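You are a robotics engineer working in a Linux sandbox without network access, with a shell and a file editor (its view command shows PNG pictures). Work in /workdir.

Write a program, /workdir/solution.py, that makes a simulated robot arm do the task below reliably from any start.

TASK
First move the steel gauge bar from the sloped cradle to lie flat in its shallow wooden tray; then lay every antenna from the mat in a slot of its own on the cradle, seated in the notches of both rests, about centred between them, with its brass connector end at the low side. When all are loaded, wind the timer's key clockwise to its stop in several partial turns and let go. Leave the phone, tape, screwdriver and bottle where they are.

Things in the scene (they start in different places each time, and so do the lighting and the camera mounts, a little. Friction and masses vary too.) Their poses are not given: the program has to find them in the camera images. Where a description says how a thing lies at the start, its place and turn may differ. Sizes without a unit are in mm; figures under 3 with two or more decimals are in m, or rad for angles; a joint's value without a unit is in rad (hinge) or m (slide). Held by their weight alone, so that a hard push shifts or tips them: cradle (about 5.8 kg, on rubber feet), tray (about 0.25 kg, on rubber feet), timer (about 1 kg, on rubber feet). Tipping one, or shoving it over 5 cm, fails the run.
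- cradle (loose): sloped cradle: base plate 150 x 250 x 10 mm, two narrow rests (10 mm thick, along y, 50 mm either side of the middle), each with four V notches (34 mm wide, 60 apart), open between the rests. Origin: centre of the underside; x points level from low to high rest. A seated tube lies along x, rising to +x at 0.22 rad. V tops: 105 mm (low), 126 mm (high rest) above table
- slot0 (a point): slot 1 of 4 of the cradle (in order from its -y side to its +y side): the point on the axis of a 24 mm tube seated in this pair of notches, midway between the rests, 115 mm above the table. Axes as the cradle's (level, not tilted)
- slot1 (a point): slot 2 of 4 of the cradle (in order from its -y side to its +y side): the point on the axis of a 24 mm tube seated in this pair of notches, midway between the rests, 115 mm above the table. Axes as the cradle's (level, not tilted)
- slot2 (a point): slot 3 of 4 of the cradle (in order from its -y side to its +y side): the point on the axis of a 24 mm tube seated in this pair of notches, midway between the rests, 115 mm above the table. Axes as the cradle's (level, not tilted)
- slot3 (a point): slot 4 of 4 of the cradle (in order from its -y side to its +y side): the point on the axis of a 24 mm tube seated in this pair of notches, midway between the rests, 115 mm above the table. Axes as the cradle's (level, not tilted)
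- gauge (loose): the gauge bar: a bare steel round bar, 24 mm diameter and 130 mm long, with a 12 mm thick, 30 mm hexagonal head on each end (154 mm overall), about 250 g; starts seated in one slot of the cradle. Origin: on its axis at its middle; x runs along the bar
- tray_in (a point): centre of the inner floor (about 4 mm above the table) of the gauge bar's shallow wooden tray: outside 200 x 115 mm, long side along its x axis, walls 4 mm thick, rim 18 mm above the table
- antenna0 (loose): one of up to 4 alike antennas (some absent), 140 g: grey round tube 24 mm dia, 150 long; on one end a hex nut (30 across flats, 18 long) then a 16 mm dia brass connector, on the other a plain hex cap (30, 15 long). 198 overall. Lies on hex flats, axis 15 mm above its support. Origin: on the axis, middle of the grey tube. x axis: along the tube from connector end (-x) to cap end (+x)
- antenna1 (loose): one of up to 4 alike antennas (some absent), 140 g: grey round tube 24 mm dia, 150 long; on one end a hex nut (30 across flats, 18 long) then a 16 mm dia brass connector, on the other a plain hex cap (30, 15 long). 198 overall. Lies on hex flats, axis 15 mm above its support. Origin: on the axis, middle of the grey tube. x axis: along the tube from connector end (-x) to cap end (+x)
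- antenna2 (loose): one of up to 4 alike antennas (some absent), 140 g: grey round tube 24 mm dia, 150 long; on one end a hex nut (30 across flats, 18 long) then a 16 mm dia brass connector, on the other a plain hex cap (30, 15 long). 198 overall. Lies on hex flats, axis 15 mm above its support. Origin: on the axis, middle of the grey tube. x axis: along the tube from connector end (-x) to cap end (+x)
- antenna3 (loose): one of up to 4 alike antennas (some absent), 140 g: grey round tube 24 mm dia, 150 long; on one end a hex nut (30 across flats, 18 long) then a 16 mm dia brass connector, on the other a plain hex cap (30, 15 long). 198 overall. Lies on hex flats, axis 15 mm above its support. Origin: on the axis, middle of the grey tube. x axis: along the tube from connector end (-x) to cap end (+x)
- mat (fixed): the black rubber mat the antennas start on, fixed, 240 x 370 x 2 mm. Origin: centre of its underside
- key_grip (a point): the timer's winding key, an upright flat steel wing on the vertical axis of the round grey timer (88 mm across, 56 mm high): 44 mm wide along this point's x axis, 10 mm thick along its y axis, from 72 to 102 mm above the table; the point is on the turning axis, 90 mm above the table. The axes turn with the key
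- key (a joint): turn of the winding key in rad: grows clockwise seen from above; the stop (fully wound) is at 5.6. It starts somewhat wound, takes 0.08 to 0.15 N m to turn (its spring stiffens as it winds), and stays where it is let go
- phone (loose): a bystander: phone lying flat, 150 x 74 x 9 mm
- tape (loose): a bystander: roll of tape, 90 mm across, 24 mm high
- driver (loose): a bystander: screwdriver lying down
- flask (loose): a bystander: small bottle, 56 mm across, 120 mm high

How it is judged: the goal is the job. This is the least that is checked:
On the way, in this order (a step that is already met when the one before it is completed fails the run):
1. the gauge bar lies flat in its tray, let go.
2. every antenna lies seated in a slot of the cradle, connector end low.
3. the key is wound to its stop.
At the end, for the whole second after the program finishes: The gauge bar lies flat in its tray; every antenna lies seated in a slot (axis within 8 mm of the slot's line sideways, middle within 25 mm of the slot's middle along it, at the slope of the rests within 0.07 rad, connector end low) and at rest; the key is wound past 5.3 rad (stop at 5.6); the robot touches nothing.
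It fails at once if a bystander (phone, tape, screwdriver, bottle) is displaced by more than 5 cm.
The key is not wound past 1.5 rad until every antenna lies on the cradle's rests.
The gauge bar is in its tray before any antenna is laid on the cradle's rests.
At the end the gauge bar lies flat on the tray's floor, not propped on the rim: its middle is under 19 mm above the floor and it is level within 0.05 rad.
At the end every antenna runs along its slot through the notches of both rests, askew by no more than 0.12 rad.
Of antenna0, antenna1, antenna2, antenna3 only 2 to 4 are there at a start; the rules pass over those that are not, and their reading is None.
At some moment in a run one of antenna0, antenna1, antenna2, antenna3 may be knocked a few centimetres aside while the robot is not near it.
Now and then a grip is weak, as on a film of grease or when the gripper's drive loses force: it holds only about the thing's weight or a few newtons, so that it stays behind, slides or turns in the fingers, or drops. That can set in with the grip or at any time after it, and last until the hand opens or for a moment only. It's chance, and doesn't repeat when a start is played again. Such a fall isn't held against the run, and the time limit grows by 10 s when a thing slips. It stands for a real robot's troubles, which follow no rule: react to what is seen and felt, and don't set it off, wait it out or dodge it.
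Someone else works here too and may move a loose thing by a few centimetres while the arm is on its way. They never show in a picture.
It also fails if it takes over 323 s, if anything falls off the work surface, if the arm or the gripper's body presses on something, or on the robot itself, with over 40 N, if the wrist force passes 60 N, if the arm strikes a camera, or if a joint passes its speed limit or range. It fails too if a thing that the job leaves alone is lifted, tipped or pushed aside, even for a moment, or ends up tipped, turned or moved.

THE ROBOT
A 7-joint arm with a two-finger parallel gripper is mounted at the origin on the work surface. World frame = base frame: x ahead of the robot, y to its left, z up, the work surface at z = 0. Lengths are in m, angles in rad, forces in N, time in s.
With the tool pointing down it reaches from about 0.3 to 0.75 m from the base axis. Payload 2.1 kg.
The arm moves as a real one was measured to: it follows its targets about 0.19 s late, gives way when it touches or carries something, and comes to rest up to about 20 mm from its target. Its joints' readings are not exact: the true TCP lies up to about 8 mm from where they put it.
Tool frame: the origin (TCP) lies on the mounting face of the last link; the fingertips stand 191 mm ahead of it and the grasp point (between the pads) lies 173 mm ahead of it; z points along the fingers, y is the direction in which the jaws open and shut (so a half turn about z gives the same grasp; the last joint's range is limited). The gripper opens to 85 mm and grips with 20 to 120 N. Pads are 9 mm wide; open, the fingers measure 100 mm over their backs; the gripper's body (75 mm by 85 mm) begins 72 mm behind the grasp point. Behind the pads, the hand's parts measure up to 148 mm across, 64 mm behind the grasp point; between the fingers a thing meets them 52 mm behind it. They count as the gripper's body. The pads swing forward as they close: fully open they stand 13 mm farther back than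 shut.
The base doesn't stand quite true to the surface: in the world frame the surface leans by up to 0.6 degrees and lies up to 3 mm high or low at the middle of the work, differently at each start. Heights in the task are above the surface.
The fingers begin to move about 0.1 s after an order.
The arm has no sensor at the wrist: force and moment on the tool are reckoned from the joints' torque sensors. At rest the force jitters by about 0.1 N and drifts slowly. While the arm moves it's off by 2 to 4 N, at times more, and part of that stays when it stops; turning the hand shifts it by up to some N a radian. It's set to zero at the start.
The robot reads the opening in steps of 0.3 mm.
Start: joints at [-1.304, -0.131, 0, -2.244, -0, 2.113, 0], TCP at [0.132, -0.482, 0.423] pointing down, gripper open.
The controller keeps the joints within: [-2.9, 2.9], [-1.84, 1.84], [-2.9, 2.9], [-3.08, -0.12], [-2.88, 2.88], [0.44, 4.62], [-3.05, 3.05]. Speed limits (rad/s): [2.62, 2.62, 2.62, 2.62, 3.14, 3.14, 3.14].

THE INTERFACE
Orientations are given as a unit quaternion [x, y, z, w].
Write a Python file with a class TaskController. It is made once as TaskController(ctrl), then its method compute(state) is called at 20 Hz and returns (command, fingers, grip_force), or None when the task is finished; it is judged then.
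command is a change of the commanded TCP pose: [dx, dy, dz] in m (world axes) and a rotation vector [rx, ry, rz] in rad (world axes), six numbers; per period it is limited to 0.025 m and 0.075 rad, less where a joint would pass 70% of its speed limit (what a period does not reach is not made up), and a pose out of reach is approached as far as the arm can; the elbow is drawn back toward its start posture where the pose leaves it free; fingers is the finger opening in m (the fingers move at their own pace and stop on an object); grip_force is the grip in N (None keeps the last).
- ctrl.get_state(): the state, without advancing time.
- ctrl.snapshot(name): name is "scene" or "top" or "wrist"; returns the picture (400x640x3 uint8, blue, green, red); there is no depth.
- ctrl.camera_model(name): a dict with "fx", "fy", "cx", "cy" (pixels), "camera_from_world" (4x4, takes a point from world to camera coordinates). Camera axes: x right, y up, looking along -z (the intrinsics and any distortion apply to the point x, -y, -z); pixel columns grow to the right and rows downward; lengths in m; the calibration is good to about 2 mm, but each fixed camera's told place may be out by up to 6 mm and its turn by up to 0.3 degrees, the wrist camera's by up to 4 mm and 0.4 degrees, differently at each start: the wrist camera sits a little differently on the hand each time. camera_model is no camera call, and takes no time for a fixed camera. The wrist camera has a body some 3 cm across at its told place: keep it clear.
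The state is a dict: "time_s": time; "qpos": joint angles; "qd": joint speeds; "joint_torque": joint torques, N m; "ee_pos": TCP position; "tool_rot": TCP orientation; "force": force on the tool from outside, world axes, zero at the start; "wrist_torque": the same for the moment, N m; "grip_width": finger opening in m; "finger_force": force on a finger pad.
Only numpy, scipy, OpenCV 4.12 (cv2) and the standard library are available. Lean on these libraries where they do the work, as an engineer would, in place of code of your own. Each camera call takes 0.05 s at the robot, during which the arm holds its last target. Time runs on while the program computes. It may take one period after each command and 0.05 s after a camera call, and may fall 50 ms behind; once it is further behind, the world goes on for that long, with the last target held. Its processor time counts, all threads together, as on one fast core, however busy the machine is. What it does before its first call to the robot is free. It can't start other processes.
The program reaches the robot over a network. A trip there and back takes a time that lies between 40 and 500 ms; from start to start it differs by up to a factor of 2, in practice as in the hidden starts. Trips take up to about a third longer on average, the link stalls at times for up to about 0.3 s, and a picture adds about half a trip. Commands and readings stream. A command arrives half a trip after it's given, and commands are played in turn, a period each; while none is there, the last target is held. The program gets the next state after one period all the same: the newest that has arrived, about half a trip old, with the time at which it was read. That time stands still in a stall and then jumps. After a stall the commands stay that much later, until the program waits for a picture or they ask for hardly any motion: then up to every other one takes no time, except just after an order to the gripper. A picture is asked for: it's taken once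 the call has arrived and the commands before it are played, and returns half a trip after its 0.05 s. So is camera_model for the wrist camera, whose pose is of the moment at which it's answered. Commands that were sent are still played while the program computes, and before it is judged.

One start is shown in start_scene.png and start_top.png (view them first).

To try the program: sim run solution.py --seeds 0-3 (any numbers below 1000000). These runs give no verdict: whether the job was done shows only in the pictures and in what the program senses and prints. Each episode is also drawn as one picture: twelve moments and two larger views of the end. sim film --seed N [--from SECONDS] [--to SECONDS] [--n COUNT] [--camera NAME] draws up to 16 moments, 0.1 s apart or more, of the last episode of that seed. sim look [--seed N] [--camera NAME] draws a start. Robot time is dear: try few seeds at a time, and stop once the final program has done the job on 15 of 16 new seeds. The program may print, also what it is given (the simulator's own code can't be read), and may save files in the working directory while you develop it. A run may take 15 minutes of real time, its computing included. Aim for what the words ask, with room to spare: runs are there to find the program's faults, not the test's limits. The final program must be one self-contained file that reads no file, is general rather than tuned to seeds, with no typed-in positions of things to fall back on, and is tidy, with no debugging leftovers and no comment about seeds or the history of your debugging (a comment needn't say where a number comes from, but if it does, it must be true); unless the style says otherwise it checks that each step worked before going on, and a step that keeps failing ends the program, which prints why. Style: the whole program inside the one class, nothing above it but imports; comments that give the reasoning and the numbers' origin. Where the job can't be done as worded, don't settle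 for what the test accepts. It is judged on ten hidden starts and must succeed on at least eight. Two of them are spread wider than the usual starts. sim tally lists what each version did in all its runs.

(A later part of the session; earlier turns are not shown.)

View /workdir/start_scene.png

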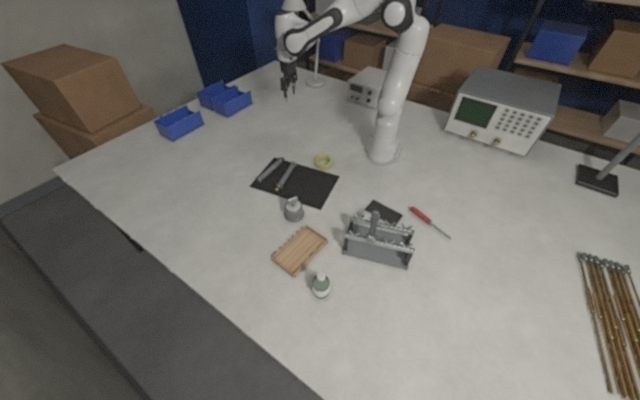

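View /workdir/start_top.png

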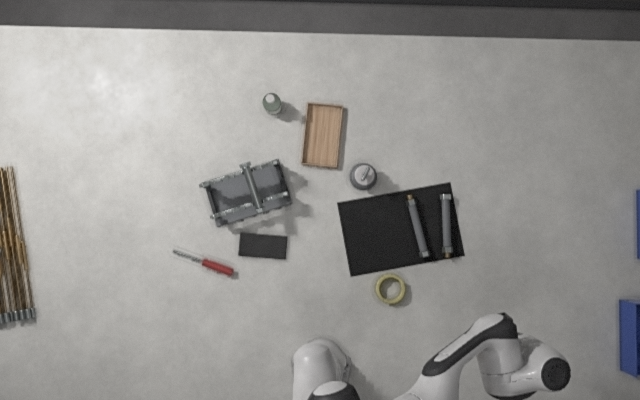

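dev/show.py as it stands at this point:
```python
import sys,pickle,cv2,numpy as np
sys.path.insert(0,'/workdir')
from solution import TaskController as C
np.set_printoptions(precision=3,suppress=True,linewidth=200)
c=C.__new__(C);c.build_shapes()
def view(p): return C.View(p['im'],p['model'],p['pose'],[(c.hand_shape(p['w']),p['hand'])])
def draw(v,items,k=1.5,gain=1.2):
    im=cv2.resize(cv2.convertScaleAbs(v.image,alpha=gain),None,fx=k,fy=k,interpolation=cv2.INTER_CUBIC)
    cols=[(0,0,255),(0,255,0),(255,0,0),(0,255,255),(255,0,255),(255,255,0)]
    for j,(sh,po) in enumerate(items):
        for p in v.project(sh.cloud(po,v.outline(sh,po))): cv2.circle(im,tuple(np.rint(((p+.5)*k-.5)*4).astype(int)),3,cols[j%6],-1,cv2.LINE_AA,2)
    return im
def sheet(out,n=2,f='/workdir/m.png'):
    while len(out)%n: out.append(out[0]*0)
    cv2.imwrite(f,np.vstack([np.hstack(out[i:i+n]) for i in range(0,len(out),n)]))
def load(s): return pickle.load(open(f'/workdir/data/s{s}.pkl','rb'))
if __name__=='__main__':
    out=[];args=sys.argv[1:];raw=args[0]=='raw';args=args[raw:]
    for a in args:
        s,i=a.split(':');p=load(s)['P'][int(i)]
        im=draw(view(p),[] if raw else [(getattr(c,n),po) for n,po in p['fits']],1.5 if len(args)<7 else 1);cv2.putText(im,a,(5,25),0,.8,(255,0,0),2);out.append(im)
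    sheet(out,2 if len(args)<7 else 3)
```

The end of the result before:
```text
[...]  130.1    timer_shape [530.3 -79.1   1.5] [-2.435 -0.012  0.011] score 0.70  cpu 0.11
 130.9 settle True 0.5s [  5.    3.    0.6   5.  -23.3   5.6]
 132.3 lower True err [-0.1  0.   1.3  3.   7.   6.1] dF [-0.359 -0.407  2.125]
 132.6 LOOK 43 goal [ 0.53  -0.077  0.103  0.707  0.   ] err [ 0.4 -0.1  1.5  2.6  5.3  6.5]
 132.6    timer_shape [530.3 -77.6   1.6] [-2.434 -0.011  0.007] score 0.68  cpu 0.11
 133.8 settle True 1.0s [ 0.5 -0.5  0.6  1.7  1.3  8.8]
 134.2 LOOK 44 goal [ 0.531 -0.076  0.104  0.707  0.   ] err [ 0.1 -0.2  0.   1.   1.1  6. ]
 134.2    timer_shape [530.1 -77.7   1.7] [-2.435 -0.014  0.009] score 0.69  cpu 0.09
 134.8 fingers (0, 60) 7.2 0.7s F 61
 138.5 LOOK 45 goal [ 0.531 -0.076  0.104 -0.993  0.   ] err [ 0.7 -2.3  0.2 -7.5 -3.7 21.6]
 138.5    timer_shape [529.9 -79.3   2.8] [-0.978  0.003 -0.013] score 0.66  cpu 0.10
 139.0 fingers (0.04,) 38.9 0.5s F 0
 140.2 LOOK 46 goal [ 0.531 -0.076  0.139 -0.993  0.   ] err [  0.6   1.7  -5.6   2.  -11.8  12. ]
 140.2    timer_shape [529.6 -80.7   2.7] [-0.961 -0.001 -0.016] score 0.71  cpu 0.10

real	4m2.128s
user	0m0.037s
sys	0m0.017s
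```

```bash
cd /workdir; cat > dev/key.py <<'E'
import sys;sys.path.insert(0,'dev')
from show import *
from scipy.spatial.transform import Rotation as R
def strokes(L):
    S=[];cur=[]
    for l in L:
        if l[3]==0 and l[0]['grip_width']<.0125 and l[0]['finger_force']>5 and l[1][2]<.125 and abs(l[1][4])<.01: cur.append(l)
        elif cur:
            if len(cur)>20:S.append(cur)
            cur=[]
    return S
def yaw(st):
    m=R.from_quat(st['tool_rot']).as_matrix();return np.arctan2(m[1,0],m[0,0])
def plot(series,W=470,H=210,title=''):
    im=np.full((H,W,3),255,np.uint8)
    for (y,lo,hi,col) in series:
        pts=np.c_[np.linspace(0,W-1,len(y)),H-1-(np.array(y)-lo)/(hi-lo)*(H-1)].astype(np.int32);cv2.polylines(im,[pts],False,col,1,cv2.LINE_AA)
    for k in range(1,10): cv2.line(im,(0,k*H//10),(W,k*H//10),(225,225,225),1)
    cv2.putText(im,title,(3,12),0,.4,0);cv2.rectangle(im,(0,0),(W-1,H-1),0);return im
if __name__=='__main__':
  rows=[]
  for s in sys.argv[1:]:
    S=strokes(load(s)['L']);a=[];b=[];d=[]
    for k in S:
        t7=np.array([l[0]['joint_torque'][6] for l in k]);mz=np.array([l[0]['wrist_torque'][2] for l in k]);w=[l[0]['grip_width']*1e3 for l in k]
        y=np.unwrap([yaw(l[0]) for l in k]);t=np.array([l[0]['time_s'] for l in k]);ok=np.r_[True,np.diff(t)>0]
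        rate=-np.gradient(y[ok],t[ok]);F=np.array([l[0]['force'] for l in k])
        a.append(plot([(t7,-.5,1.5,(0,0,255)),(mz,-.5,1.5,(255,0,0))],title='%s t7 red, Mz blue -0.5..1.5 q7 %.2f..%.2f'%(s,k[0][0]['qpos'][6],k[-1][0]['qpos'][6])))
        b.append(plot([(w,5,15,(0,128,0)),(rate,0,1,(0,0,0)),([l[0]['finger_force'] for l in k],0,100,(200,0,200))],title='width 5..15 green; rate 0..1; finger force'))
    for r in (a,b):
        while len(r)<4:r.append(r[0]*0+255)
        rows.append(np.hstack(r[-4:]))
  cv2.imwrite('m.png',np.vstack(rows))
E
python3 dev/key.py 0; grep -A12 'LOOK 18' data/s0.txt; cp m.png m2.png; python3 dev/show.py 0:10 0:18 0:29 0:45
```

View /workdir/m2.png

View /workdir/m.png

```text
  66.5 LOOK 18 goal [0.636 0.217 0.205 0.018 0.   ] err [  4.4  -3.6  -3.1 -12.5 -24.3  -9.6]
  66.5    cradle_shape [634.5 217.8   5.1] [ 0.02  -0.    -0.004] score 0.70  cpu 0.33
  66.5       fit antenna_shape [611.6 311.3 113.6] [ 0.011 -0.252 -0.07 ] 0.71
  66.5    seat None None
  66.5       fit antenna_shape [637.6 251.4 123.5] [ 0.022 -0.236 -0.023] 0.80
  66.5    seat 2 [4.5 3.  2.7] [ 0.001 -0.015 -0.018]
  68.5 LOOK 19 goal [0.612 0.311 0.205 0.011 0.   ] err [  1.    0.7  -2.4   3.9 -19.   15.5]
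  68.5       fit antenna_shape [614.1 311.2 119.5] [ 0.02  -0.245 -0.118] 0.91
  68.5       fit antenna_shape [639.3 251.6 126.8] [ 0.028 -0.252 -0.114] 0.73
  68.5       fit antenna_shape [615.2 316.  118.5] [3.091 0.222 0.052] 0.43
  68.5       fit antenna_shape [640.1 263.4 114.6] [-3.13   0.258 -0.185] 0.26
  68.5       fit antenna_shape [641.1 240.3 118.1] [-0.07  -0.239  0.024] 0.54
  70.4 LOOK 20 goal [0.607 0.311 0.169 0.02  0.245] err [ 5.6  2.6 -4.3 -3.2 12.7  8.8]
```

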